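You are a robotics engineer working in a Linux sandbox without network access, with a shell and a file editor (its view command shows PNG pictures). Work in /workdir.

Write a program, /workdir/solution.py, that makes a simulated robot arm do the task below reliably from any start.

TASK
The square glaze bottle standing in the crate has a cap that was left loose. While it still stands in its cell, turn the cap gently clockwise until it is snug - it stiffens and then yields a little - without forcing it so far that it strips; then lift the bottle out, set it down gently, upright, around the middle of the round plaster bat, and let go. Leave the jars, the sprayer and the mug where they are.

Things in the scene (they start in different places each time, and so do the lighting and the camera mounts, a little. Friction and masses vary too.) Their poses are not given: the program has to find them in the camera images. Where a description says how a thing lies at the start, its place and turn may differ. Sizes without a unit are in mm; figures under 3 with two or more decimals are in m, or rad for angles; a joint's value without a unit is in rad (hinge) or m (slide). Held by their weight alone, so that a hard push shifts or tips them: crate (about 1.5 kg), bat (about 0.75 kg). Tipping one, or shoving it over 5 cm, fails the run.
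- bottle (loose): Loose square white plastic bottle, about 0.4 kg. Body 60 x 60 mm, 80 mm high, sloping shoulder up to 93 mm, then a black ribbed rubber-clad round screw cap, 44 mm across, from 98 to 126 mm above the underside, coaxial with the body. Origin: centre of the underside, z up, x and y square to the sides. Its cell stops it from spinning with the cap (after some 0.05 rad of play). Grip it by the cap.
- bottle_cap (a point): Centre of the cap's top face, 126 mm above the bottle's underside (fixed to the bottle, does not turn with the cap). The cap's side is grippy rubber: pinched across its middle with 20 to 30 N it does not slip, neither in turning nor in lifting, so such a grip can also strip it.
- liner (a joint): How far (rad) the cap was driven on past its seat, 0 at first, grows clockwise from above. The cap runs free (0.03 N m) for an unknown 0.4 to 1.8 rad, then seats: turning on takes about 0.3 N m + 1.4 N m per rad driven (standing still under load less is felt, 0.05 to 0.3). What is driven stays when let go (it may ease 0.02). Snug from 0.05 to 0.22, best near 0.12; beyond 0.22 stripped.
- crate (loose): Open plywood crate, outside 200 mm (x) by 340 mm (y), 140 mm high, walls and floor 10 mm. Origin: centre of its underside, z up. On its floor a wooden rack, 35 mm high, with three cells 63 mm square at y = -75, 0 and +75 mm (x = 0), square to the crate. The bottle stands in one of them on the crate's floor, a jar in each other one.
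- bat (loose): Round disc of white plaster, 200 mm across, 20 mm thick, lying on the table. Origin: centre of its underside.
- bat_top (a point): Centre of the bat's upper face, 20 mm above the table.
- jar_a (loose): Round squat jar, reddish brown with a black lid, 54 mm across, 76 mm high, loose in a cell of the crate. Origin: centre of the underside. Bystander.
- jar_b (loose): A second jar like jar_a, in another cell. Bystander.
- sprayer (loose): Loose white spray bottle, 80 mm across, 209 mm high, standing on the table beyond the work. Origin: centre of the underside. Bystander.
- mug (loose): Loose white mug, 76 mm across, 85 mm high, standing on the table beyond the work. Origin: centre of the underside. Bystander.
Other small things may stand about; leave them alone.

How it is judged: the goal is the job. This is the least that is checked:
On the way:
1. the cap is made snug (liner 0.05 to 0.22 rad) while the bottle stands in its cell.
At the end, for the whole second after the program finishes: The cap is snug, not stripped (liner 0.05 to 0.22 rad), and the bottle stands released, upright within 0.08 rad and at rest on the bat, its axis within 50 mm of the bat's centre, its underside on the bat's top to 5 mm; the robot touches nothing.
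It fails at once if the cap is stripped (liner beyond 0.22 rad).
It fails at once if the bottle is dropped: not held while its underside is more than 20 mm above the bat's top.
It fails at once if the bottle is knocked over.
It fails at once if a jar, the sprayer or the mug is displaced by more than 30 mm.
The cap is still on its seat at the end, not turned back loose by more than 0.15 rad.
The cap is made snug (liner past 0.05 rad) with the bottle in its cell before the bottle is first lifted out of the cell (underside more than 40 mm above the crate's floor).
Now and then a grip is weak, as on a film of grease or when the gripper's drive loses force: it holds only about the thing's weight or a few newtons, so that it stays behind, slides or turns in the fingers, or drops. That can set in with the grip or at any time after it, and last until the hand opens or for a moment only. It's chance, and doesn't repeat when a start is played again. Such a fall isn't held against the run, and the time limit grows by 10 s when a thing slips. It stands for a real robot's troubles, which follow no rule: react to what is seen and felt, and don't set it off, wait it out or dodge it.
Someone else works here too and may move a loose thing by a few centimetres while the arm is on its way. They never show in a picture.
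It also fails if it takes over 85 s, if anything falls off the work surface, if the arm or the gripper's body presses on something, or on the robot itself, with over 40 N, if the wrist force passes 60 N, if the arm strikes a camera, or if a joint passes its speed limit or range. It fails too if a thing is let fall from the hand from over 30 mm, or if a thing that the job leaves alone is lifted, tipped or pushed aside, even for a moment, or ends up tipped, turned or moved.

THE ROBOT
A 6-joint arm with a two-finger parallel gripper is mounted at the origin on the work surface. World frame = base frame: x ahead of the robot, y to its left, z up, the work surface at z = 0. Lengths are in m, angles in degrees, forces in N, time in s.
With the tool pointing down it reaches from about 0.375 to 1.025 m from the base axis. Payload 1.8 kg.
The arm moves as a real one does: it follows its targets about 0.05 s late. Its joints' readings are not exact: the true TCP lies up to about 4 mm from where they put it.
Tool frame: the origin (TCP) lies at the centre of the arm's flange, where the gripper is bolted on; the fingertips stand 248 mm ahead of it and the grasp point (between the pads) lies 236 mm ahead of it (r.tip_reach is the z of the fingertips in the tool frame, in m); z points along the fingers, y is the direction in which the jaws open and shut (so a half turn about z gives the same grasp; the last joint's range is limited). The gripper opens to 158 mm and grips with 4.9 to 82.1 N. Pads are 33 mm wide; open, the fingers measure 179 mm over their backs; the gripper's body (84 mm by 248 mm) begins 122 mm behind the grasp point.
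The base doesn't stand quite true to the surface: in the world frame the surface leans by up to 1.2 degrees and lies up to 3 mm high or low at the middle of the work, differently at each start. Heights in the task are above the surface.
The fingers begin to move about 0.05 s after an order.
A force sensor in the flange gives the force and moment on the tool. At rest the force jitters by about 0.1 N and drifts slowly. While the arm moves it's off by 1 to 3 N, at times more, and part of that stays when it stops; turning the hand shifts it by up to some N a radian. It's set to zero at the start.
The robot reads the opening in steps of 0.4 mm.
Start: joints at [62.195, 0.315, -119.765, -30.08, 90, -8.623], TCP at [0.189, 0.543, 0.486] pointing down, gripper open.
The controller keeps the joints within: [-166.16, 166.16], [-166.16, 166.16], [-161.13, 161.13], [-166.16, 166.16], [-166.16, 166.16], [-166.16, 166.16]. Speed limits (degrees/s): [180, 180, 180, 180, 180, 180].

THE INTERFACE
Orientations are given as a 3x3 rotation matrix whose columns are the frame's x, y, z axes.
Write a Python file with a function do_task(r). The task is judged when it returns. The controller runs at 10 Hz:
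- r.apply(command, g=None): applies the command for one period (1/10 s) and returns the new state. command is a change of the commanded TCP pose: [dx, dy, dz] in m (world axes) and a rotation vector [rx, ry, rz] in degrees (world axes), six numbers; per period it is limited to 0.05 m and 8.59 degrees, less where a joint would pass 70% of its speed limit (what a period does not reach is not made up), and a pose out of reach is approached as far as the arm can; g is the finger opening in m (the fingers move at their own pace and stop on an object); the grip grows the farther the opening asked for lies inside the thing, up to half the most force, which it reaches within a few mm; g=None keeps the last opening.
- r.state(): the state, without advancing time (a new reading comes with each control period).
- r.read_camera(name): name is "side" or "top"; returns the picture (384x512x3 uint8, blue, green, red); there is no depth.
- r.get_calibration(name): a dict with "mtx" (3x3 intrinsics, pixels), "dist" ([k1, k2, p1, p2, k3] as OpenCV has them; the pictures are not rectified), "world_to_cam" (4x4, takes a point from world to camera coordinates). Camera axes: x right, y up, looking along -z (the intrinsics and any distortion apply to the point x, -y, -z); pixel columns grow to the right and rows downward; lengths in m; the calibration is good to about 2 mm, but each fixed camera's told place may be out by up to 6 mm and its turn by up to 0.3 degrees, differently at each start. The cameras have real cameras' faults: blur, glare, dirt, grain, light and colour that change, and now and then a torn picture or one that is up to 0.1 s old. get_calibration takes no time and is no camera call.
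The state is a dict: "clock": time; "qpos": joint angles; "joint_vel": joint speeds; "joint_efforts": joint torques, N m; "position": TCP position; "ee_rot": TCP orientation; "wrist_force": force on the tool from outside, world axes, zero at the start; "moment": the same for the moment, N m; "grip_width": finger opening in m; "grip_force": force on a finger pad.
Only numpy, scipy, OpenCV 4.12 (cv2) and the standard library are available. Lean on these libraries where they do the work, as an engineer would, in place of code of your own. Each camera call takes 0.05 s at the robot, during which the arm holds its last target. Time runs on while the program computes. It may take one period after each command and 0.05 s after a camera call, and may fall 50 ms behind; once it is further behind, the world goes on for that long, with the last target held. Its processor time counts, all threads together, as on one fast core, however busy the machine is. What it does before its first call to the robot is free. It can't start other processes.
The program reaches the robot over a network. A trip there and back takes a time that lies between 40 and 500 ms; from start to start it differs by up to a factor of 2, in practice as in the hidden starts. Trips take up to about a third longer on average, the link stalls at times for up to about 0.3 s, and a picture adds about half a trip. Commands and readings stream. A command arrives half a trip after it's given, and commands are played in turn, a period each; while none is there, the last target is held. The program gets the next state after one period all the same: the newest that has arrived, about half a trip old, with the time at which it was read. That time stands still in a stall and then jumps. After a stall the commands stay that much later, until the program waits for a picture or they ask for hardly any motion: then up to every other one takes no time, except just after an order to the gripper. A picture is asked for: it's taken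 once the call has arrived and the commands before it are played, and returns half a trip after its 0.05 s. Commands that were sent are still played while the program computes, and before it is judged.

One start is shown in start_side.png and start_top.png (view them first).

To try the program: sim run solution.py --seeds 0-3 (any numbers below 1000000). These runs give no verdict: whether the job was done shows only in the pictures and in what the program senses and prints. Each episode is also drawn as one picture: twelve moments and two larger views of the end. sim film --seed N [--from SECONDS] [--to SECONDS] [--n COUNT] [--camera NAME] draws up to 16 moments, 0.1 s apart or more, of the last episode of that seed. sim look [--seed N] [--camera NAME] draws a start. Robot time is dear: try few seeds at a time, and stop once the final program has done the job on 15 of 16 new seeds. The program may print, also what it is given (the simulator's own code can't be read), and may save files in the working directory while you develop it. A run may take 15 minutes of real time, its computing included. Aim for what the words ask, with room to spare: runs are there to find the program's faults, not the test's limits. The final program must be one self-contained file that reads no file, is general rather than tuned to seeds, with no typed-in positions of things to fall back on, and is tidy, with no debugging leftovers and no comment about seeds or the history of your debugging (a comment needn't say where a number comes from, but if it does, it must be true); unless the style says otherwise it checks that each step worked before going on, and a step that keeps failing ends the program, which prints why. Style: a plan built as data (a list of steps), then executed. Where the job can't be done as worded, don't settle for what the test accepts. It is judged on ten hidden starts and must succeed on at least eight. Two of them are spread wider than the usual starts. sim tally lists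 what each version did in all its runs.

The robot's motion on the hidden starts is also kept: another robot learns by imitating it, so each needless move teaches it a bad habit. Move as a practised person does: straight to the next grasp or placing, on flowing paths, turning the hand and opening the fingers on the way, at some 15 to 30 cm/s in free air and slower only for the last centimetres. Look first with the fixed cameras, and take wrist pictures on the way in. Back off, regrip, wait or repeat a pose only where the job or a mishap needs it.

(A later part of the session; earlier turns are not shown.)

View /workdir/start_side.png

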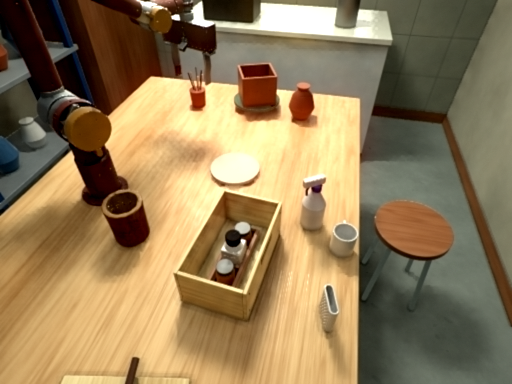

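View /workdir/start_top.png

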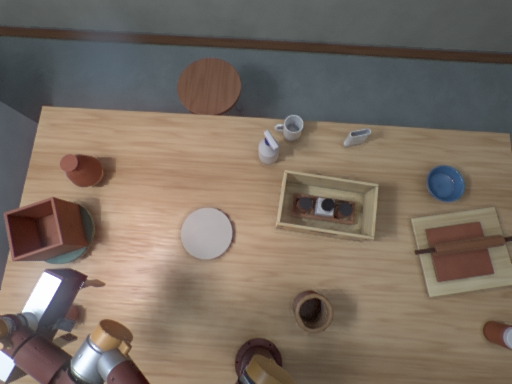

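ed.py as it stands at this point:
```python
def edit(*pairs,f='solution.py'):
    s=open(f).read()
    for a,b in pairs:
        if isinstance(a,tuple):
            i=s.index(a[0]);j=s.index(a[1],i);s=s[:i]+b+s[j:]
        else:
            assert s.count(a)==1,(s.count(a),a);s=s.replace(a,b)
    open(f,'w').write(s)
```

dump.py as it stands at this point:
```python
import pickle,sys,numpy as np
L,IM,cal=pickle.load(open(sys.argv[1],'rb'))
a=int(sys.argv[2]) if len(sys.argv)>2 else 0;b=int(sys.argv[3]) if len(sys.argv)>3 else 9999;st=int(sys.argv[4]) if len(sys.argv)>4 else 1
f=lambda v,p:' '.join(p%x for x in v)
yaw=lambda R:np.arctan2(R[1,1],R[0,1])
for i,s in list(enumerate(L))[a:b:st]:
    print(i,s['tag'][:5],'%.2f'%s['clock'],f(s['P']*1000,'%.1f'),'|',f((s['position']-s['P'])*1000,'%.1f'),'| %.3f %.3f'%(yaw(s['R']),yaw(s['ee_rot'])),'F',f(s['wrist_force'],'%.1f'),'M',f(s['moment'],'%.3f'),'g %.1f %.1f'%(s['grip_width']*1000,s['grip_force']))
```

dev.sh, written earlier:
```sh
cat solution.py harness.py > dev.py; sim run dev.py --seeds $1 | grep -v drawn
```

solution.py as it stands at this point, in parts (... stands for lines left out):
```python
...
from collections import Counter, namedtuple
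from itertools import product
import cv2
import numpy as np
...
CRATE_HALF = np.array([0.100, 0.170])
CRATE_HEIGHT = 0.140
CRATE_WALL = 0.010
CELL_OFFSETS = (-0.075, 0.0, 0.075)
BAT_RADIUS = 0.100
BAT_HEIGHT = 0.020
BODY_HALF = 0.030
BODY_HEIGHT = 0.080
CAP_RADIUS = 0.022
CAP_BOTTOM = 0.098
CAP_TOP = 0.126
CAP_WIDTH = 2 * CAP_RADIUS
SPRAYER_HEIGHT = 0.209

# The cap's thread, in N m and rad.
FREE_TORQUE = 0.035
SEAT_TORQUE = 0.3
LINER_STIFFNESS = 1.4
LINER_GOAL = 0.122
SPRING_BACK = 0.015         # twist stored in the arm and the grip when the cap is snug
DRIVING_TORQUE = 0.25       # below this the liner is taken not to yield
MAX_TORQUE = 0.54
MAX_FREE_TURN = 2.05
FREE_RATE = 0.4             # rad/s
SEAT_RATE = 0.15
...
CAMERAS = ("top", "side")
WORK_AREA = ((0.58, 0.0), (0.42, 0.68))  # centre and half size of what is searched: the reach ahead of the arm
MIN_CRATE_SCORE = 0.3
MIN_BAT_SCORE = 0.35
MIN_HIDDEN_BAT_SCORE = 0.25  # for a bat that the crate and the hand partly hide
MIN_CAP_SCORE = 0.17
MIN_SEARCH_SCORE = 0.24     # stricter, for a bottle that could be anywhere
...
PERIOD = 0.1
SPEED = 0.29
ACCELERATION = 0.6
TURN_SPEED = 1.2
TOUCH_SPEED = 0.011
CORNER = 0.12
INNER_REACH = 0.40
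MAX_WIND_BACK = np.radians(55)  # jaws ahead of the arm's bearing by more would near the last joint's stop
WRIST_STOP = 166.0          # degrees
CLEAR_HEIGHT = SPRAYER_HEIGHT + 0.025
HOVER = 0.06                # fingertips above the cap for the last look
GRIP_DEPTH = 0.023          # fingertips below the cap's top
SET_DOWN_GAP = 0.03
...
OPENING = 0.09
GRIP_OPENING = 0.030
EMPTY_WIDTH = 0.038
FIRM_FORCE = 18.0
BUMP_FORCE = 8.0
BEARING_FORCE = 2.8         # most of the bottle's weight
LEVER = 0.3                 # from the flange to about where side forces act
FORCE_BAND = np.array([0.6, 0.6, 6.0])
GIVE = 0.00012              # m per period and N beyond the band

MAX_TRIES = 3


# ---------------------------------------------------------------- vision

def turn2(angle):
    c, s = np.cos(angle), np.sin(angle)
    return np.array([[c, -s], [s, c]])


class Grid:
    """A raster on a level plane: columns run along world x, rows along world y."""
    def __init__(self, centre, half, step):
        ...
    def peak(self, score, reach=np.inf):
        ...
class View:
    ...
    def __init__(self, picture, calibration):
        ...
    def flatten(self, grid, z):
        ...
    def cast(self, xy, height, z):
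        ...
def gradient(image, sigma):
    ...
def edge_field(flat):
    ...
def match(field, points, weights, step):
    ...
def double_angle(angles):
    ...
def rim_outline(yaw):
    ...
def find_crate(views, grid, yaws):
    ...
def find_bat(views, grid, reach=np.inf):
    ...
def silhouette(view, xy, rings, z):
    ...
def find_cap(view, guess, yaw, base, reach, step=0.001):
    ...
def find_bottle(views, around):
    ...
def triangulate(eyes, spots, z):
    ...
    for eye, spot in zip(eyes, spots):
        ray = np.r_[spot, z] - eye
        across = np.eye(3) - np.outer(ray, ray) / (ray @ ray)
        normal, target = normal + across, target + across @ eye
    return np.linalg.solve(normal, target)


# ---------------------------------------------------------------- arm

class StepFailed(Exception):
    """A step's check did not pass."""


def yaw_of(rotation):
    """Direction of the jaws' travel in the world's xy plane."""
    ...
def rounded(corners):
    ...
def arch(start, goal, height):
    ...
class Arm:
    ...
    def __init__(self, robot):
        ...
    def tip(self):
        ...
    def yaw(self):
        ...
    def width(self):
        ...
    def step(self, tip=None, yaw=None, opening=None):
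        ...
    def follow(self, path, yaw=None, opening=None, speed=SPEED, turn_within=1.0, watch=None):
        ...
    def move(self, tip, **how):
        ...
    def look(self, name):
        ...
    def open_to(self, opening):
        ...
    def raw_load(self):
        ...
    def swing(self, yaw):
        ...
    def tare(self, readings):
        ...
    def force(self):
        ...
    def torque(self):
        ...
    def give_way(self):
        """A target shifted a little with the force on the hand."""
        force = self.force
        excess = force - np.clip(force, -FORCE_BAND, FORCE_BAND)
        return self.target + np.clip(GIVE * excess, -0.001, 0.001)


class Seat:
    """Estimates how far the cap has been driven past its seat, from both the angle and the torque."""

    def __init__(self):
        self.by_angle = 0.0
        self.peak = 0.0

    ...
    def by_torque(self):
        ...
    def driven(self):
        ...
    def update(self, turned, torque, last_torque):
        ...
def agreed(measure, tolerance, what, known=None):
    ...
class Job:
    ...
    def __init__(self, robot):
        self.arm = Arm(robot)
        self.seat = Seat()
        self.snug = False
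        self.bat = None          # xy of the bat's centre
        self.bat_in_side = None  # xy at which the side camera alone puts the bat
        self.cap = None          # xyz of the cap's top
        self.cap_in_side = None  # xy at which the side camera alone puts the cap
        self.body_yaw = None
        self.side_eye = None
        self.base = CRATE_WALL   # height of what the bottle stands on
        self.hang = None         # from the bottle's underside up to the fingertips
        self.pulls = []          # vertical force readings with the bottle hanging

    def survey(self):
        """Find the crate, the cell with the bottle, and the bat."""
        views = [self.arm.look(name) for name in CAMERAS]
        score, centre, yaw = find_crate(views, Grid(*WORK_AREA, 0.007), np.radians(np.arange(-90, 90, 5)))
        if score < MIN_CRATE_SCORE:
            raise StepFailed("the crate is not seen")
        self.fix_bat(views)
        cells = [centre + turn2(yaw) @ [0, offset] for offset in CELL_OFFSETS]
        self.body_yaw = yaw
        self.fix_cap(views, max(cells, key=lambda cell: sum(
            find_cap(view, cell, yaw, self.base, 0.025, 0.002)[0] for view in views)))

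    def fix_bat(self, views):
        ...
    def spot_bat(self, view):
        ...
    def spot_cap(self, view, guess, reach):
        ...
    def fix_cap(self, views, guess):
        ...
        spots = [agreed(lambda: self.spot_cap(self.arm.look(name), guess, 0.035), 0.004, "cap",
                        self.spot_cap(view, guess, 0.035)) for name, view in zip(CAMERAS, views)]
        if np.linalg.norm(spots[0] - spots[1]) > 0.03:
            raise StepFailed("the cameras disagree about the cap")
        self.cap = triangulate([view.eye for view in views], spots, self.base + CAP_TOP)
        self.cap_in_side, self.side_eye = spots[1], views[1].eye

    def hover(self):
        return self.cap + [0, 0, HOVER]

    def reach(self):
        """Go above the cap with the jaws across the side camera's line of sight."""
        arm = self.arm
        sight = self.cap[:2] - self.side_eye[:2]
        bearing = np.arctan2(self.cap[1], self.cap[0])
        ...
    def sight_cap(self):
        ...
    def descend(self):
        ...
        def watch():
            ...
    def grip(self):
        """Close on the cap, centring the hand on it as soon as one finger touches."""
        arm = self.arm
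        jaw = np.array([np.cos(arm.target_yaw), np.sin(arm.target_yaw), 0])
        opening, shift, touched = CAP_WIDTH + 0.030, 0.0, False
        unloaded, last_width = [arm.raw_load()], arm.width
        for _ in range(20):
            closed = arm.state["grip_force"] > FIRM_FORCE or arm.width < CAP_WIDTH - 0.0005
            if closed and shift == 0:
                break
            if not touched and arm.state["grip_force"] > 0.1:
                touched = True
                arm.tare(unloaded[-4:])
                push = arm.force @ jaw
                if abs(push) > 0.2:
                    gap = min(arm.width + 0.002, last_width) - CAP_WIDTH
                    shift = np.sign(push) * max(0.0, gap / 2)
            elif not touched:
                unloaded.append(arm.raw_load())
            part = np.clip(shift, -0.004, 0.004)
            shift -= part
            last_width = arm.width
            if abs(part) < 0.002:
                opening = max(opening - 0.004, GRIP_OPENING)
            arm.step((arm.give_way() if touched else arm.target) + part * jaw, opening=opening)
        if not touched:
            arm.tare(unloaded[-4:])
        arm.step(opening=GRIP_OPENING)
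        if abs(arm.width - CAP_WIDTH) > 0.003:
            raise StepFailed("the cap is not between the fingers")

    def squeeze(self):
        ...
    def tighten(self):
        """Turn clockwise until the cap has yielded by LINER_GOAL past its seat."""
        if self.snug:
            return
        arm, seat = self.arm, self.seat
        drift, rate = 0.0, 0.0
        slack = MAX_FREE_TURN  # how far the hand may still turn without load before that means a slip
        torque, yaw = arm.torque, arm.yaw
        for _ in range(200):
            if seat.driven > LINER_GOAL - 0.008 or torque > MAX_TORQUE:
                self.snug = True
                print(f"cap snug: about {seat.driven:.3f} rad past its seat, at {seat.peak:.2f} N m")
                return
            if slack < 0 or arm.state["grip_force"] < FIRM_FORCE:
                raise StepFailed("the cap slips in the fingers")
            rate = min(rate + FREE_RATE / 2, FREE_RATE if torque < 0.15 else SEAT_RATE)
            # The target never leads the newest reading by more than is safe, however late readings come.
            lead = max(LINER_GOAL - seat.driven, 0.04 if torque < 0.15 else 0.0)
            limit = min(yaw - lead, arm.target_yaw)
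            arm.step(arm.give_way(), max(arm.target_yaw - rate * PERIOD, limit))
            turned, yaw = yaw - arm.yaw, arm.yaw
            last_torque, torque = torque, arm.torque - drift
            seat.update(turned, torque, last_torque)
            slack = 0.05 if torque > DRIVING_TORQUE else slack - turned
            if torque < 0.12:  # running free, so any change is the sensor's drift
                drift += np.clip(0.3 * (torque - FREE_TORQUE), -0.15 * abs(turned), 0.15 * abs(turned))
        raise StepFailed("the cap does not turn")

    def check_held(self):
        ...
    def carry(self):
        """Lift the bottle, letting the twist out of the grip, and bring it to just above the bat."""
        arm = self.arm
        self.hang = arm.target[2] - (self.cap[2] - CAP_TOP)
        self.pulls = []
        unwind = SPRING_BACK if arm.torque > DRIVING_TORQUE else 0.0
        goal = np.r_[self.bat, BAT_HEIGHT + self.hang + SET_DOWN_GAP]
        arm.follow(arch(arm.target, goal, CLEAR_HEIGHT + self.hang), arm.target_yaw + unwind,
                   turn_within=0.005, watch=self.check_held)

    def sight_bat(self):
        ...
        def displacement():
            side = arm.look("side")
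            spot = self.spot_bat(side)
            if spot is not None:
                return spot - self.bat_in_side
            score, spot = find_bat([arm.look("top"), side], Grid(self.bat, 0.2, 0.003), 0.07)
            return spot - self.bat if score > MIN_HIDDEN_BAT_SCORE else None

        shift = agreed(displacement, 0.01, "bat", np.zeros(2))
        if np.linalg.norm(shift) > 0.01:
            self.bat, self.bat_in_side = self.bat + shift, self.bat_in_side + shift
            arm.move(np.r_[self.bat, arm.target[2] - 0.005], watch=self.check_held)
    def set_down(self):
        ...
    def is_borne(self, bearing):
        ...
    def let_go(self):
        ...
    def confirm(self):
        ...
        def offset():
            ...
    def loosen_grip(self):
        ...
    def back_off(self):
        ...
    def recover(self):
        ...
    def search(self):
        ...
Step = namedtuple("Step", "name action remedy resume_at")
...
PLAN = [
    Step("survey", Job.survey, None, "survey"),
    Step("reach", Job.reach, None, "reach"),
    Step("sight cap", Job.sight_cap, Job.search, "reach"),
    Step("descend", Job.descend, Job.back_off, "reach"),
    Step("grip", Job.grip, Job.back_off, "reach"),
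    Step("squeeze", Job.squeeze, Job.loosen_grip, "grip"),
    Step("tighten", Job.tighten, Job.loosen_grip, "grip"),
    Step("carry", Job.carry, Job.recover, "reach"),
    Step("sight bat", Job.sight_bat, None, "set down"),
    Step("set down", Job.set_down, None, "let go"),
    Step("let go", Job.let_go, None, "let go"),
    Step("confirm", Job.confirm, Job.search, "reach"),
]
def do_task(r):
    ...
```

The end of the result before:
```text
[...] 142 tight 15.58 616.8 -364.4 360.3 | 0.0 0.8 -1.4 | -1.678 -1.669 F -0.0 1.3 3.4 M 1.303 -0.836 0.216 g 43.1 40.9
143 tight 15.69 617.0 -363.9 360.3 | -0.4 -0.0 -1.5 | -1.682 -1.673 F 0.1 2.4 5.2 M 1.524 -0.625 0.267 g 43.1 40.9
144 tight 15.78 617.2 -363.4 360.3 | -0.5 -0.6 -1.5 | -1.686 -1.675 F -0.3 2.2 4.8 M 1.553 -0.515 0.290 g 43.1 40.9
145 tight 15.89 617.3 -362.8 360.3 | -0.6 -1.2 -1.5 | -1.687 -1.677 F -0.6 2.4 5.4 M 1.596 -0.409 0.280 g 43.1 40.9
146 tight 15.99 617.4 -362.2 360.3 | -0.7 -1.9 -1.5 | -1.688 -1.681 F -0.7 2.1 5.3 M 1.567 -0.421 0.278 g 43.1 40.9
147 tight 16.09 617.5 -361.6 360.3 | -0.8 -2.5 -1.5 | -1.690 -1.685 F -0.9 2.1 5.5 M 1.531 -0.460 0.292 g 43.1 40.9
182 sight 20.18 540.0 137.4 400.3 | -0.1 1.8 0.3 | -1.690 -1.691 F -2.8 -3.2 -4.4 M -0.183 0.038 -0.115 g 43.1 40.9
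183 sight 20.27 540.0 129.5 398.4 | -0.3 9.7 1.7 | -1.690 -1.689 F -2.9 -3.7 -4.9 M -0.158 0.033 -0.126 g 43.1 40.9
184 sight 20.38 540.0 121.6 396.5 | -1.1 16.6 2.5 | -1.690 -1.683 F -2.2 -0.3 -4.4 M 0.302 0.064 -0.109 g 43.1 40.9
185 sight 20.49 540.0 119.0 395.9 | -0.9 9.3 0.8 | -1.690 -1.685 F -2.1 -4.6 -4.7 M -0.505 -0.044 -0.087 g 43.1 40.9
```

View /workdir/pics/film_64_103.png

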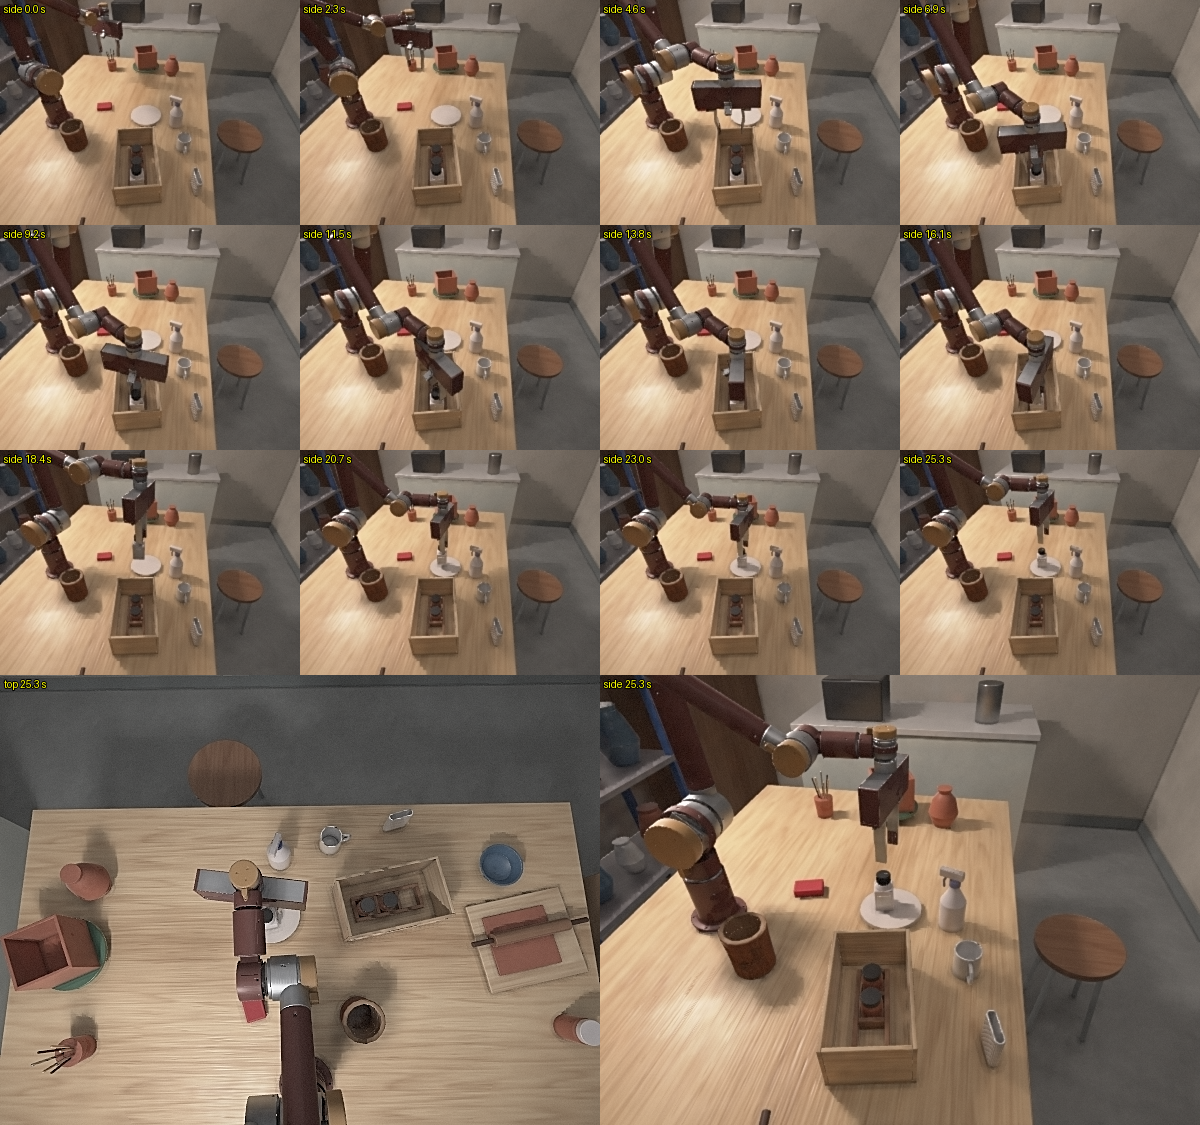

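```bash
cd /workdir; cp solution.py v1.py; python3 - <<'E'
from ed import edit
edit(
("FREE_TORQUE = 0.035","FREE_TORQUE = 0.03"),
("GIVE = 0.00012 ","CELL_COMPLIANCE = 0.0008    # m that the cap sits off its cell's middle per N of side force\nGIVE = 0.00012 "),
(("class Seat:","\n\n# ------------------------------------------------------------"),'''class Pivot:
    """Estimates where the cap's axis lies in the hand, from how the hand has to shift as it turns."""

    def __init__(self):
        # Least squares for the cell's middle (world) and the axis (along the jaws, along the pads).
        self.normal = np.diag([1e-6, 1e-6, 1 / 0.002 ** 2, 1 / 0.008 ** 2])
        self.moment = np.zeros(4)
        self.axis = np.zeros(2)

    def offset(self, yaw):
        """From the fingertips' midpoint to the cap's axis, in the world."""
        return np.r_[turn2(yaw) @ self.axis, 0]

    def update(self, tip, yaw, force):
        rows = np.hstack([np.eye(2), -turn2(yaw)]) / 0.002
        self.normal += rows.T @ rows
        self.moment += rows.T @ (tip[:2] + CELL_COMPLIANCE * force[:2]) / 0.002
        self.axis = np.linalg.solve(self.normal, self.moment)[2:]


class Drift:
    """Follows the torque reading's drift with the hand's turn while the cap runs free, and carries it on."""

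    def __init__(self):
        self.value, self.slope = 0.0, 0.0

    def remove(self, turned, reading):
        self.value += self.slope * turned
        error = reading - self.value - FREE_TORQUE
        if error < 0.06:
            share = np.clip(turned / (FREE_RATE * PERIOD), 0, 1)
            self.value += 0.25 * share * error
            self.slope += 0.6 * share * error
        return reading - self.value


class Seat:
    """Estimates how far the cap has been driven past its seat, from both the angle and the torque."""

    def __init__(self):
        self.by_angle = 0.0
        self.peak = 0.0

    @property
    def by_torque(self):
        return max(0.0, (self.peak - SEAT_TORQUE) / LINER_STIFFNESS)

    @property
    def driven(self):
        return (self.by_angle + self.by_torque) / 2

    def update(self, turned, torque, last_torque):
        """Take in one reading: the hand's turn since the last one and the torque at both."""
        if torque < DRIVING_TORQUE:
            return
        self.peak = max(self.peak, torque)
        if last_torque < DRIVING_TORQUE:
            # The cap began to bear somewhere between the two readings; the torque tells where.
            turned = np.clip(self.by_torque - self.by_angle, 0, max(turned, 0))
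        self.by_angle += turned
'''),
("""        arm, seat = self.arm, self.seat
        drift, rate = 0.0, 0.0
""","""        arm, seat, pivot = self.arm, self.seat, self.pivot
        drift, rate = Drift(), 0.0
"""),
("        torque, yaw = arm.torque, arm.yaw\n","        torque, yaw = 0.0, arm.yaw\n"),
(("            lead = max(","        raise StepFailed(\"the cap does not turn"),'''            lead = max(LINER_GOAL - seat.driven, 0.04 if torque < 0.15 else 0.02)
            next_yaw = np.clip(yaw - lead, arm.target_yaw - rate * PERIOD, arm.target_yaw)
            arm.step(arm.give_way() + pivot.offset(arm.target_yaw) - pivot.offset(next_yaw), next_yaw)
            turned, yaw = yaw - arm.yaw, arm.yaw
            pivot.update(arm.tip, yaw, arm.force)
            about_cap = arm.torque - np.cross(pivot.offset(yaw), arm.force)[2]
            last_torque, torque = torque, drift.remove(turned, about_cap)
            seat.update(turned, torque, last_torque)
            slack = 0.05 if torque > DRIVING_TORQUE else slack - turned
'''),
("        self.snug = False\n","        self.snug = False\n        self.pivot = None\n"),
("""        opening, shift, touched =""","""        self.pivot = Pivot()
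        opening, shift, touched ="""),
("""        goal = np.r_[self.bat, BAT_HEIGHT + self.hang + SET_DOWN_GAP]
""","""        goal = np.r_[self.bat, BAT_HEIGHT + self.hang + SET_DOWN_GAP] - self.pivot.offset(arm.yaw)
"""),
("arm.move(np.r_[self.bat, arm.target[2] - 0.005],","arm.move(arm.target + np.r_[shift, -0.005],"),
("unwind = SPRING_BACK if arm.torque > DRIVING_TORQUE else 0.0","unwind = SPRING_BACK if arm.torque > 0.15 else 0.0"),
)
E
cat > replay.py <<'E'
import pickle,glob,sys
from solution import *
class R:
    tip_reach=.2479
    def state(s): return s.s
E=[]
for f in sorted(sum([glob.glob(a) for a in sys.argv[1:]],[])):
    L,IM,cal=pickle.load(open(f,'rb'));r=R();r.s=L[0];a=Arm(r)
    G=[s for s in L if s['tag']=='grip' and s['grip_force']==0][-4:];T=[s for s in L if s['tag']=='tighten'];K=[s for s in L if s['tag']=='carry']
    u=[]
    for s in G:a.state=s;u.append(a.raw_load())
    a.tare(u);p,d,st=Pivot(),Drift(),Seat();yaw=a.yaw;y0=yaw;tq=0;es=[]
    for s in T+K[:1]:
        a.state=s;t,yaw=yaw-a.yaw,a.yaw;p.update(a.tip,yaw,a.force);lt,tq=tq,d.remove(t,a.torque-np.cross(p.offset(yaw),a.force)[2]);st.update(t,tq,lt);es.append(p.axis[1])
    base=np.median([s['moment'][2] for s in K[10:]])-a.zero[2]
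    c=np.linalg.solve(p.normal,p.moment)[:2]
    V=[View(IM[i][2],cal[IM[i][0]]) for i in(0,1)];sp=[find_cap(v,c,0,.01,.035)[1] for v in V]
    err=[(x-c)*1000 for x in sp+[L[0]['cap'][:2]]];E.append(np.ravel(err))
    print(f[-13:-4],'e',(p.axis*1000).round(1),(np.array(es[5:21:5])*1000).round(),'turn %.2f'%(y0-yaw),'ang %.3f tq %.3f true-base tq %.3f'%(st.by_angle,st.by_torque,st.by_torque+(d.value-base)/1.4),'top,side,fused',*[x.round() for x in err])
print(np.mean(E,0).round(1),np.std(E,0).round(1))
E
python3 replay.py 'old/r_*' 'logs/r_*'
```

```text
r_426_148 e [0.7 6.9] [ 2.  6. 15.  9.] turn 1.20 ang 0.170 tq 0.142 true-base tq 0.163 top,side,fused [-5. -7.] [ -7. -10.] [-6. -8.]
r_596_349 e [  0.7 -13.2] [ -2. -10. -16. -17.] turn 1.98 ang 0.169 tq 0.124 true-base tq 0.125 top,side,fused [-6. 14.] [-11.   9.] [-9. 12.]
r_411_183 e [0.3 3.9] [2. 3. 7. 4.] turn 1.36 ang 0.165 tq 0.132 true-base tq 0.127 top,side,fused [-4. -5.] [-4. -3.] [-3. -4.]
r_418_177 e [1.  4.9] [-0.  3.  4.  3.] turn 1.03 ang 0.153 tq 0.133 true-base tq 0.151 top,side,fused [-2. -2.] [ 5. -9.] [-0. -4.]
/r_446_40 e [ 1.2 -1.9] [-1. -2.  2.  1.] turn 1.80 ang 0.133 tq 0.115 true-base tq 0.119 top,side,fused [-8. -0.] [-2. -1.] [-6.  1.]
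r_455_354 e [ 1.  -2.5] [-3. -3. -3. -3.] turn 1.97 ang 0.141 tq 0.137 true-base tq 0.150 top,side,fused [-5.  4.] [-2. -4.] [-4.  1.]
/r_484_27 e [ 0.  -4.8] [-0. -2. -3. -4.] turn 1.02 ang 0.123 tq 0.117 true-base tq 0.116 top,side,fused [-2.  3.] [-9. 14.] [-5.  5.]
/r_518_66 e [1.4 0.7] [1. 1. 1. 1.] turn 1.10 ang 0.159 tq 0.134 true-base tq 0.152 top,side,fused [2. 0.] [-6.  4.] [-2. -0.]
r_524_275 e [-1.8 -2.9] [-1. -4. -2. -1.] turn 1.33 ang 0.096 tq 0.099 true-base tq 0.096 top,side,fused [-4. -2.] [2. 9.] [1. 0.]
r_549_250 e [ 1.1 -1.3] [-3. -3. -3. -2.] turn 1.26 ang 0.124 tq 0.121 true-base tq 0.140 top,side,fused [-3.  1.] [-3. -1.] [-4.  1.]
/r_557_71 e [ 0.  -3.3] [-3. -7. -7. -6.] turn 1.68 ang 0.133 tq 0.113 true-base tq 0.119 top,side,fused [-3.  5.] [-4.  3.] [-4.  4.]
r_571_172 e [ 0.6 -8.1] [-2. -4. -7. -8.] turn 0.65 ang 0.151 tq 0.137 true-base tq 0.151 top,side,fused [-10.  11.] [-1. -1.] [-5.  8.]
r_598_171 e [-0.5 -2.6] [-1. -1. -1. -1.] turn 1.85 ang 0.127 tq 0.105 true-base tq 0.104 top,side,fused [4. 3.] [-6.  3.] [-1.  3.]
r_614_293 e [-0.6  1.3] [1. 3. 2. 1.] turn 1.85 ang 0.148 tq 0.144 true-base tq 0.133 top,side,fused [ 4. -1.] [3. 5.] [4. 0.]
[-3.   1.7 -3.2  1.3 -3.   1.5] [3.9 5.5 4.4 6.6 3.2 4.8]
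```

```bash
cd /workdir; mkdir -p old2; mv logs/* old2; bash dev.sh 103; bash dev.sh 107;bash dev.sh 12; python3 replay.py 'logs/r_*';  python3 dump.py logs/r_596_349.pkl | grep -E "tight" | awk 'NR%3==0 || NR>62';  python3 dump.py logs/r_426_148.pkl | grep -E "tight"; for m in turn; do (cat solution.py harness.py inject.py; echo "MODE='$m'") > inj_$m.py; sim run inj_$m.py --seeds 28; done
```

```text
seed 103: ran (23.79 s, 0.2 s of it while the program computed)
  peaks (forces smoothed over 0.04 s; joint_speed as a share of its limit): {'wrist_N': 8.63, 'joint_speed': 0.27}; upsets: ['bat was moved 18 mm at 18.0 s']
  printed:
    cap snug: about 0.118 rad past its seat, at 0.46 N m
    the bottle stands 15 mm from the middle of the bat
    /workdir/logs/r_596_349.pkl capmove [0. 0. 0.] batmove [  0. -18.] gripshift [4.8 1.4 0. ]
    seat [0.119 0.116] turnshift [ 16.  -12.2   0. ] n 73 maxM 0.87 nimg 8 setdown 17
1 run
seed 107: ran (16.99 s, 0.14 s of it while the program computed)
  peaks (forces smoothed over 0.04 s; joint_speed as a share of its limit): {'wrist_N': 12.81, 'joint_speed': 0.33}
  printed:
    cap snug: about 0.121 rad past its seat, at 0.49 N m
    the bottle stands 7 mm from the middle of the bat
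    /workdir/logs/r_426_148.pkl capmove [0. 0. 0.] batmove [0. 0.] gripshift [7.3 2.6 0. ]
    seat [0.106 0.137] turnshift [-10.4   1.3   0.7] n 36 maxM 2.84 nimg 7 setdown 19
1 run
seed 12: ran (18.26 s, 0.12 s of it while the program computed)
  peaks (forces smoothed over 0.04 s; joint_speed as a share of its limit): {'wrist_N': 10.53, 'joint_speed': 0.32}
  printed:
    cap snug: about 0.130 rad past its seat, at 0.48 N m
    the bottle stands 7 mm from the middle of the bat
    /workdir/logs/r_416_147.pkl capmove [0. 0. 0.] batmove [0. 0.] gripshift [4.2 1.9 0. ]
    seat [0.128 0.131] turnshift [10.1 -5.   0. ] n 47 maxM 0.58 nimg 7 setdown 18
1 run
r_416_147 e [ 0.1 -7.5] [-6. -8. -8. -8.] turn 1.68 ang 0.137 tq 0.131 true-base tq 0.139 top,side,fused [-6.  8.] [-9.  4.] [-8.  6.]
r_426_148 e [0.9 6.4] [ 1.  3. 10.  7.] turn 1.17 ang 0.114 tq 0.137 true-base tq 0.153 top,side,fused [-5. -6.] [ -7. -10.] [-6. -7.]
r_596_349 e [  1.4 -13. ] [ -2. -10. -14. -14.] turn 1.96 ang 0.121 tq 0.116 true-base tq 0.108 top,side,fused [-5. 13.] [-11.   9.] [-8. 11.]
[-5.3  5.  -9.   1.  -7.5  3.3] [0.5 8.  1.6 8.  1.1 7.7]
65 tight 7.98 601.4 -347.7 360.4 | -2.0 -2.4 -0.8 | 0.194 0.292 F -0.6 4.0 -0.9 M 0.768 0.254 0.044 g 43.1 41.0
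68 tight 8.29 601.3 -347.1 360.4 | -0.4 -1.8 -1.0 | 0.121 0.206 F -0.2 2.4 -1.8 M 0.453 0.138 0.063 g 43.1 40.9
71 tight 8.59 601.5 -346.9 360.4 | -0.2 -1.4 -1.0 | 0.041 0.131 F 0.3 1.0 -3.0 M 0.124 -0.204 0.075 g 43.1 40.9
74 tight 8.90 602.6 -346.9 360.4 | -0.9 -0.9 -0.8 | -0.059 0.044 F 1.7 0.8 -2.9 M 0.038 -0.569 0.068 g 43.1 41.0
77 tight 9.18 604.1 -347.0 360.4 | -1.8 -0.2 -0.6 | -0.131 -0.046 F 2.6 0.3 -5.0 M -0.009 -0.844 0.074 g 43.1 41.0
80 tight 9.49 605.9 -347.2 360.4 | -2.0 -0.2 -0.8 | -0.217 -0.122 F 1.2 0.5 -3.7 M 0.094 -0.491 0.081 g 43.1 41.0
83 tight 9.79 607.4 -347.5 360.4 | -1.8 -0.2 -0.9 | -0.310 -0.210 F 0.1 -0.2 -2.3 M 0.063 -0.231 0.040 g 43.1 41.0
86 tight 10.10 608.4 -347.9 360.4 | -1.2 -0.2 -1.0 | -0.386 -0.304 F 0.1 -0.0 -2.5 M 0.078 -0.053 0.034 g 43.1 40.9
89 tight 10.40 609.5 -348.3 360.4 | -1.2 -0.0 -1.0 | -0.475 -0.380 F -0.6 0.0 -3.2 M 0.078 0.074 0.041 g 43.1 40.9
92 tight 10.70 610.5 -348.9 360.4 | -1.1 0.1 -1.0 | -0.563 -0.469 F -0.1 0.1 -3.0 M 0.091 0.098 0.032 g 43.1 40.9
95 tight 10.99 611.5 -349.5 360.4 | -1.0 0.2 -1.0 | -0.647 -0.555 F -1.5 -1.0 -2.9 M 0.081 0.179 -0.004 g 43.1 40.9
98 tight 11.30 612.3 -350.2 360.4 | -0.9 0.3 -1.0 | -0.732 -0.640 F -0.7 -0.7 -2.7 M 0.110 0.139 -0.005 g 43.1 40.9
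101 tight 11.59 613.1 -351.0 360.4 | -0.8 0.4 -0.9 | -0.819 -0.723 F -1.5 -0.6 -4.1 M 0.126 0.201 -0.015 g 43.1 40.9
104 tight 11.89 613.9 -351.8 360.4 | -0.6 0.6 -0.9 | -0.906 -0.810 F -1.1 -1.5 -3.6 M 0.113 0.171 -0.035 g 43.1 40.9
107 tight 12.20 614.5 -352.6 360.4 | -0.4 0.8 -0.8 | -0.988 -0.898 F -1.3 -0.8 -3.0 M 0.105 0.130 -0.025 g 43.1 40.9
110 tight 12.49 615.1 -353.5 360.4 | -0.2 1.1 -0.8 | -1.073 -0.979 F -1.6 -0.9 -3.2 M 0.065 0.135 -0.028 g 43.1 40.9
113 tight 12.78 615.6 -354.4 360.4 | 0.1 1.4 -0.7 | -1.155 -1.062 F -2.1 -1.9 -3.8 M 0.010 0.153 -0.055 g 43.1 40.9
116 tight 13.07 616.1 -355.4 360.4 | 0.3 1.8 -0.6 | -1.240 -1.141 F -1.6 -1.5 -3.5 M -0.041 0.082 -0.037 g 43.1 40.9
119 tight 13.40 616.5 -356.5 360.4 | 0.7 2.2 -0.6 | -1.325 -1.232 F -2.5 -2.5 -2.4 M -0.139 0.098 -0.057 g 43.1 40.9
122 tight 13.70 616.7 -357.4 360.4 | 0.2 1.3 -0.8 | -1.402 -1.318 F -1.2 -2.1 -2.4 M 0.079 -0.030 -0.066 g 43.1 40.9
125 tight 13.99 617.0 -358.6 360.4 | 0.0 1.1 -0.9 | -1.492 -1.394 F -2.6 -1.4 -3.4 M 0.236 -0.062 -0.081 g 43.1 40.9
126 tight 14.10 617.0 -358.8 360.4 | 0.0 0.8 -0.9 | -1.516 -1.431 F -2.2 -1.7 -2.6 M 0.211 -0.083 -0.100 g 43.1 40.9
127 tight 14.19 617.1 -359.3 360.4 | 0.0 0.9 -0.9 | -1.553 -1.458 F -2.3 -1.4 -2.7 M 0.247 -0.091 -0.081 g 43.1 40.9
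128 tight 14.29 617.1 -359.6 360.4 | 0.0 0.8 -0.9 | -1.580 -1.484 F -2.0 -1.5 -2.7 M 0.236 -0.112 -0.077 g 43.1 40.9
129 tight 14.39 617.1 -359.9 360.4 | 0.1 0.8 -0.9 | -1.606 -1.509 F -2.1 -1.9 -2.5 M 0.225 -0.131 -0.094 g 43.1 40.9
130 tight 14.48 617.2 -360.2 360.4 | 0.1 0.8 -0.9 | -1.631 -1.538 F -1.9 -1.2 -3.1 M 0.326 -0.217 -0.037 g 43.1 40.9
131 tight 14.59 617.2 -360.5 360.4 | 0.3 0.9 -0.9 | -1.660 -1.569 F -1.4 -1.8 -3.2 M 0.265 -0.264 0.208 g 43.1 40.9
132 tight 14.68 617.2 -360.6 360.4 | 0.2 0.6 -0.9 | -1.665 -1.592 F -1.6 -1.5 -3.5 M 0.329 -0.304 0.236 g 43.1 40.9
133 tight 14.80 617.3 -360.5 360.4 | 0.2 0.2 -0.9 | -1.665 -1.624 F -1.6 -1.0 -4.0 M 0.406 -0.370 0.286 g 43.1 40.9
134 tight 14.90 617.3 -360.4 360.4 | 0.1 -0.2 -0.9 | -1.665 -1.652 F -1.6 -1.5 -3.8 M 0.388 -0.426 0.309 g 43.1 40.9
135 tight 14.99 617.4 -360.4 360.4 | 0.0 -0.4 -0.9 | -1.672 -1.663 F -1.1 -1.7 -3.8 M 0.421 -0.471 0.318 g 43.1 40.9
45 tight 5.42 433.5 150.8 360.5 | 0.7 -2.0 -1.4 | 0.327 0.344 F 1.4 2.4 0.3 M -0.153 0.486 0.198 g 43.1 41.0
46 tight 5.53 433.4 150.8 360.5 | 1.1 -1.9 -1.4 | 0.287 0.344 F 1.2 1.9 -0.7 M -0.207 0.429 0.187 g 43.1 41.0
47 tight 5.62 433.4 150.8 360.5 | 1.2 -1.5 -1.3 | 0.247 0.334 F 2.0 1.4 -1.8 M -0.241 0.269 0.196 g 43.1 41.0
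48 tight 5.72 433.4 150.8 360.5 | 1.2 -1.0 -1.3 | 0.212 0.305 F 2.4 1.9 -2.5 M -0.107 0.272 0.235 g 43.1 41.0
49 tight 5.83 433.3 150.8 360.5 | 1.1 -0.8 -1.4 | 0.183 0.263 F 1.2 1.5 -1.9 M -0.231 0.360 0.221 g 43.1 41.0
50 tight 5.92 433.3 150.8 360.5 | 1.0 -0.8 -1.4 | 0.143 0.226 F 1.1 1.3 -0.6 M -0.319 0.788 0.223 g 43.1 41.0
51 tight 6.02 433.1 150.8 360.5 | 1.3 -0.8 -1.4 | 0.104 0.197 F 1.0 1.0 0.1 M -0.379 0.672 0.228 g 43.1 41.0
52 tight 6.12 432.8 150.7 360.5 | 1.5 -0.7 -1.4 | 0.075 0.162 F 0.2 1.0 -0.2 M -0.407 0.735 0.206 g 43.1 41.0
53 tight 6.22 432.6 150.6 360.5 | 1.8 -0.6 -1.4 | 0.040 0.123 F -0.3 -0.3 -0.4 M -0.389 0.728 0.147 g 43.1 41.0
54 tight 6.31 432.3 150.6 360.5 | 2.1 -0.6 -1.4 | 0.001 0.091 F -0.9 -0.4 -0.2 M -0.400 0.692 0.135 g 43.1 41.0
55 tight 6.42 432.0 150.5 360.5 | 2.4 -0.5 -1.3 | -0.031 0.057 F -0.3 0.3 -0.1 M -0.389 0.709 0.165 g 43.1 41.0
56 tight 6.53 431.7 150.5 360.5 | 2.6 -0.4 -1.3 | -0.065 0.016 F -0.6 -0.0 -0.2 M -0.398 0.822 0.173 g 43.1 41.0
57 tight 6.62 431.4 150.4 360.5 | 2.9 -0.4 -1.4 | -0.105 -0.018 F -1.4 0.0 2.9 M -0.556 1.375 0.237 g 43.1 41.0
58 tight 6.72 430.8 150.3 360.5 | 3.5 -0.2 -1.4 | -0.140 -0.049 F -4.2 -0.6 4.4 M -0.599 1.811 0.186 g 43.1 41.0
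59 tight 6.82 429.9 150.2 360.5 | 4.3 -0.1 -1.4 | -0.171 -0.086 F -5.9 -1.2 7.6 M -0.671 2.399 0.206 g 43.1 41.0
60 tight 6.92 428.8 150.0 360.8 | 5.4 0.1 -1.6 | -0.208 -0.123 F -6.9 -2.0 9.2 M -0.694 2.903 0.226 g 43.1 41.0
61 tight 7.03 427.4 149.9 361.3 | 6.4 0.1 -2.0 | -0.245 -0.158 F -4.3 -0.2 3.1 M -0.440 1.674 0.151 g 43.1 41.0
62 tight 7.12 426.5 149.9 361.3 | 6.4 0.0 -2.0 | -0.280 -0.193 F 1.0 1.4 -3.0 M -0.141 0.278 0.127 g 43.1 41.0
63 tight 7.22 426.2 150.0 361.3 | 5.6 -0.2 -1.7 | -0.315 -0.227 F 0.3 1.0 -3.3 M -0.107 0.350 0.128 g 43.1 41.0
64 tight 7.32 425.9 150.1 361.3 | 4.8 -0.4 -1.0 | -0.349 -0.263 F 0.2 1.3 -3.2 M -0.044 0.308 0.138 g 43.1 41.0
65 tight 7.42 425.6 150.2 361.3 | 4.5 -0.5 -1.0 | -0.385 -0.302 F 0.5 -0.2 -3.8 M 0.052 0.307 0.099 g 43.1 41.0
66 tight 7.53 425.3 150.3 361.3 | 4.5 -0.4 -1.0 | -0.424 -0.336 F 1.2 0.0 -4.0 M 0.034 0.257 0.108 g 43.1 41.0
67 tight 7.62 425.1 150.4 361.3 | 4.5 -0.4 -1.0 | -0.458 -0.368 F 0.9 0.4 -4.3 M 0.014 0.199 0.093 g 43.1 41.0
68 tight 7.72 424.9 150.5 361.3 | 4.4 -0.4 -1.0 | -0.490 -0.409 F 1.4 0.9 -3.5 M -0.031 0.150 0.129 g 43.1 41.0
69 tight 7.82 424.6 150.7 361.3 | 4.4 -0.5 -0.9 | -0.530 -0.441 F 1.6 0.5 -3.9 M -0.022 0.131 0.122 g 43.1 41.0
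70 tight 7.92 424.4 150.8 361.3 | 4.3 -0.5 -0.9 | -0.563 -0.477 F 0.7 -0.1 -3.8 M -0.006 0.112 0.078 g 43.1 41.0
71 tight 8.03 424.3 151.0 361.3 | 4.3 -0.5 -0.9 | -0.599 -0.514 F 0.4 -0.6 -4.1 M 0.020 0.122 0.070 g 43.1 41.0
72 tight 8.12 424.1 151.1 361.3 | 4.3 -0.5 -0.9 | -0.636 -0.550 F 0.2 -0.6 -3.8 M -0.009 0.111 0.049 g 43.1 41.0
73 tight 8.22 423.9 151.3 361.3 | 4.3 -0.5 -0.9 | -0.672 -0.585 F 0.4 -0.5 -3.9 M -0.033 0.119 0.060 g 43.1 41.0
74 tight 8.32 423.7 151.5 361.3 | 4.3 -0.6 -0.9 | -0.707 -0.622 F 0.4 -0.5 -3.5 M -0.032 0.119 0.062 g 43.1 41.0
75 tight 8.43 423.6 151.7 361.3 | 4.3 -0.6 -0.9 | -0.744 -0.658 F -0.0 -0.9 -3.2 M -0.048 0.130 0.053 g 43.1 41.0
76 tight 8.52 423.4 151.9 361.3 | 4.3 -0.6 -0.8 | -0.780 -0.690 F 0.5 -0.6 -3.8 M -0.026 0.144 0.141 g 43.1 41.0
77 tight 8.61 423.3 152.0 361.3 | 4.2 -0.6 -0.8 | -0.812 -0.721 F -0.8 -0.4 -4.3 M -0.047 0.126 0.324 g 43.1 41.0
78 tight 8.72 423.2 152.1 361.3 | 4.1 -0.4 -0.8 | -0.827 -0.760 F -0.8 -1.0 -2.4 M -0.146 0.169 0.387 g 43.1 41.0
79 tight 8.82 423.2 152.1 361.3 | 4.0 -0.2 -0.8 | -0.829 -0.796 F -0.7 -0.3 -3.2 M -0.145 0.178 0.422 g 43.1 41.0
80 tight 8.93 423.2 152.1 361.3 | 3.7 -0.2 -0.8 | -0.832 -0.819 F 1.6 -1.1 -5.3 M -0.019 -0.291 0.483 g 43.1 41.0
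seed 28: ran (21.87 s, 0.12 s of it while the program computed)
  peaks (forces smoothed over 0.04 s; joint_speed as a share of its limit): {'wrist_N': 9.43, 'joint_speed': 0.3}
  printed:
    tighten: the cap slips in the fingers
    cap snug: about 0.115 rad past its seat, at 0.44 N m
    the bottle stands 10 mm from the middle of the bat
    /workdir/logs/r_485_61.pkl capmove [0. 0. 0.] batmove [0. 0.] gripshift [ 6.  -4.5  0. ]
    seat [0.13  0.101] turnshift [ 2.5 -6.   0.1] n 74 maxM 1.61 nimg 7 setdown 19
seed 28 drawn, picture: /workdir/pics/film_70_28.png
1 run
```

```bash
cd /workdir; python3 - <<'E'
from ed import edit
edit(("self.moment = np.zeros(4)","self.sums = np.zeros(4)"),("self.moment += rows","self.sums += rows"),("self.normal, self.moment)","self.normal, self.sums)"),
('"""Find the crate, the cell','"""Find the crate, the cell'),
("    def hover(self):\n",'    def hover(self):\n        """The fingertips\' place for the last look at the cap."""\n'),
("        rows = np.hstack([np.eye(2), -turn2(yaw)]) / 0.002\n","        scatter = 0.002\n        rows = np.hstack([np.eye(2), -turn2(yaw)]) / scatter\n"),
("force[:2]) / 0.002","force[:2]) / scatter"),
("    def __init__(self):\n        # Least","    def __init__(self):\n        # Least"),
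)
E
awk 'length>120' solution.py; sed -n '/^# -* arm/,/^class Pivot/p' solution.py; sim run solution.py --seeds 200-207 | grep -v drawn
```

```text
# ---------------------------------------------------------------- arm

class StepFailed(Exception):
    """A step's check did not pass."""


def yaw_of(rotation):
    """Direction of the jaws' travel in the world's xy plane."""
    return np.arctan2(rotation[1, 1], rotation[0, 1])


def rounded(corners):
    """Dense points along a polyline given as (point, radius), each inner corner rounded off."""
    points = [corners[0][0]]
    t = np.linspace(0, 1, 16)[:, None]
    for (before, _), (corner, radius), (after, _) in zip(corners, corners[1:], corners[2:]):
        enter, leave = (corner + (end - corner) * min(share, radius / max(np.linalg.norm(end - corner), 1e-9))
                        for end, share in ((points[-1], 1.0), (after, 1.0 if after is corners[-1][0] else 0.5)))
        points.extend((1 - t) ** 2 * enter + 2 * t * (1 - t) * corner + t ** 2 * leave)
    return np.array(points + [corners[-1][0]])


def arch(start, goal, height):
    """A path up to the given height, across (clear of the arm's base) and down to the goal."""
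    up, over = np.r_[start[:2], max(height, start[2])], np.r_[goal[:2], max(height, goal[2])]
    across = over - up
    length = max(np.linalg.norm(across[:2]), 1e-9)
    along = -up[:2] @ across[:2] / length
    corners = [(start, 0), (up, CORNER), (over, CORNER), (goal, 0)]
    if 0.1 < along < length - 0.1:
        nearest = up + across * along / length
        if np.linalg.norm(nearest[:2]) < INNER_REACH:
            nearest[:2] *= (INNER_REACH + 0.025) / np.linalg.norm(nearest[:2])
            corners.insert(2, (nearest, 0.2))
    return rounded(corners)


class Arm:
    """Moves the fingertips' midpoint with the tool pointing down, and reads the load on the hand."""

    def __init__(self, robot):
        self.robot = robot
        self.state = robot.state()
        self.target = self.tip
        self.target_yaw = self.start_yaw = self.yaw
        self.zero = np.zeros(4)
        self.zero_yaw = self.yaw
        self.offset_sum, self.offset_weight = 0j, 0.02

    @property
    def tip(self):
        return self.state["position"] - [0, 0, self.robot.tip_reach]

    @property
    def yaw(self):
        """The jaws' direction; counted on clockwise past a half turn."""
        return (yaw_of(self.state["ee_rot"]) + 1.5 * np.pi) % (2 * np.pi) - 1.5 * np.pi

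    @property
    def width(self):
        return self.state["grip_width"]

    def step(self, tip=None, yaw=None, opening=None):
        tip = self.target if tip is None else np.array(tip)
        yaw = self.target_yaw if yaw is None else yaw
        self.state = self.robot.apply([*(tip - self.target), 0, 0, np.degrees(yaw - self.target_yaw)], opening)
        self.target, self.target_yaw = tip, yaw

    def follow(self, path, yaw=None, opening=None, speed=SPEED, turn_within=1.0, watch=None):
        """Glide along a path, turning over its first share turn_within; watch is called every period."""
        run = np.r_[0, np.cumsum(np.linalg.norm(np.diff(path, axis=0), axis=1))]
        first_yaw = self.target_yaw
        turn = 0 if yaw is None else yaw - first_yaw
        speed = min(speed, np.sqrt(run[-1] * ACCELERATION) + 1e-6)
        ramp = max(speed / ACCELERATION, PERIOD)
        count = int(np.ceil(max(run[-1] / speed + ramp, 1.5 * abs(turn) / TURN_SPEED) / PERIOD))
        times = (np.arange(count) + 0.5) * PERIOD
        pace = np.minimum(np.minimum(times, times[::-1]), ramp)
        for share in np.cumsum(pace) / pace.sum():
            tip = [np.interp(share * run[-1], run, path[:, i]) for i in range(3)]
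            self.step(tip, first_yaw + turn * min(1, share / turn_within), opening)
            if watch:
                watch()

    def move(self, tip, **how):
        self.follow(np.array([self.target, tip]), **how)

    def look(self, name):
        view = View(self.robot.read_camera(name), self.robot.get_calibration(name))
        self.state = self.robot.state()
        return view

    def open_to(self, opening):
        for _ in range(10):
            self.step(opening=opening)
            if self.width > CAP_WIDTH + 0.015:
                return
        raise StepFailed("the fingers do not open")

    def raw_load(self):
        return np.r_[self.state["moment"], self.state["wrist_force"][2]]

    def swing(self, yaw):
        return np.exp(1j * (yaw - self.start_yaw)) - 1

    def tare(self, readings):
        """Zero the load. The sensor has an offset that turns with the hand; each zeroing helps to fit it."""
        self.zero, self.zero_yaw = np.mean(readings, axis=0), self.yaw
        self.offset_sum += complex(*self.zero[:2]) * np.conj(self.swing(self.yaw))
        self.offset_weight += abs(self.swing(self.yaw)) ** 2

    @property
    def force(self):
        """Force on the hand. Its level part comes from the tilting moment, which is the steadier reading."""
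        load = self.raw_load() - self.zero
        turned = self.swing(self.yaw) - self.swing(self.zero_yaw)
        tilt = complex(*load[:2]) - turned * self.offset_sum / self.offset_weight
        return np.array([-tilt.imag / LEVER, tilt.real / LEVER, load[3]])

    @property
    def torque(self):
        """Torque that resists a clockwise turn."""
        return self.state["moment"][2] - self.zero[2]

    def give_way(self):
        """A target shifted a little with the force on the hand."""
        force = self.force
        excess = force - np.clip(force, -FORCE_BAND, FORCE_BAND)
        return self.target + np.clip(GIVE * excess, -0.001, 0.001)


class Pivot:
seed 200: ran (17.82 s, 0.13 s of it while the program computed)
  peaks (forces smoothed over 0.04 s; joint_speed as a share of its limit): {'wrist_N': 10.18, 'joint_speed': 0.27}
  printed:
    cap snug: about 0.121 rad past its seat, at 0.45 N m
    the bottle stands 6 mm from the middle of the bat
seed 201: ran (17.14 s, 0.11 s of it while the program computed)
  peaks (forces smoothed over 0.04 s; joint_speed as a share of its limit): {'wrist_N': 9.3, 'joint_speed': 0.27}
  printed:
    cap snug: about 0.116 rad past its seat, at 0.45 N m
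    the bottle stands 2 mm from the middle of the bat
seed 202: ran (17.81 s, 0.12 s of it while the program computed)
  peaks (forces smoothed over 0.04 s; joint_speed as a share of its limit): {'wrist_N': 14.9, 'joint_speed': 0.27}
  printed:
    cap snug: about 0.124 rad past its seat, at 0.48 N m
    the bottle stands 0 mm from the middle of the bat
seed 203: ran (18.26 s, 0.14 s of it while the program computed)
  peaks (forces smoothed over 0.04 s; joint_speed as a share of its limit): {'wrist_N': 27.39, 'joint_speed': 0.34}; upsets: ['bat was moved 23 mm at 12.5 s']
  printed:
    cap snug: about 0.116 rad past its seat, at 0.45 N m
    the bottle stands 8 mm from the middle of the bat
seed 204: ran (16.87 s, 0.15 s of it while the program computed)
  peaks (forces smoothed over 0.04 s; joint_speed as a share of its limit): {'wrist_N': 9.43, 'joint_speed': 0.28}
  printed:
    cap snug: about 0.119 rad past its seat, at 0.46 N m
    the bottle stands 2 mm from the middle of the bat
seed 205: ran (19.58 s, 0.12 s of it while the program computed)
  peaks (forces smoothed over 0.04 s; joint_speed as a share of its limit): {'wrist_N': 11.26, 'joint_speed': 0.24}; upsets: ['bat was moved 21 mm at 13.4 s']
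  printed:
    cap snug: about 0.117 rad past its seat, at 0.44 N m
    the bottle stands 5 mm from the middle of the bat
seed 206: ran (17.52 s, 0.2 s of it while the program computed)
  peaks (forces smoothed over 0.04 s; joint_speed as a share of its limit): {'wrist_N': 15.13, 'joint_speed': 0.27}; upsets: ['bat was moved 22 mm at 12.0 s']
  printed:
    cap snug: about 0.118 rad past its seat, at 0.45 N m
    the bottle stands 6 mm from the middle of the bat
seed 207: ran (19.12 s, 0.13 s of it while the program computed)
  peaks (forces smoothed over 0.04 s; joint_speed as a share of its limit): {'wrist_N': 10.14, 'joint_speed': 0.25}; upsets: ['bat was moved 16 mm at 13.3 s']
  printed:
    cap snug: about 0.117 rad past its seat, at 0.47 N m
    the bottle stands 6 mm from the middle of the bat
8 run
```

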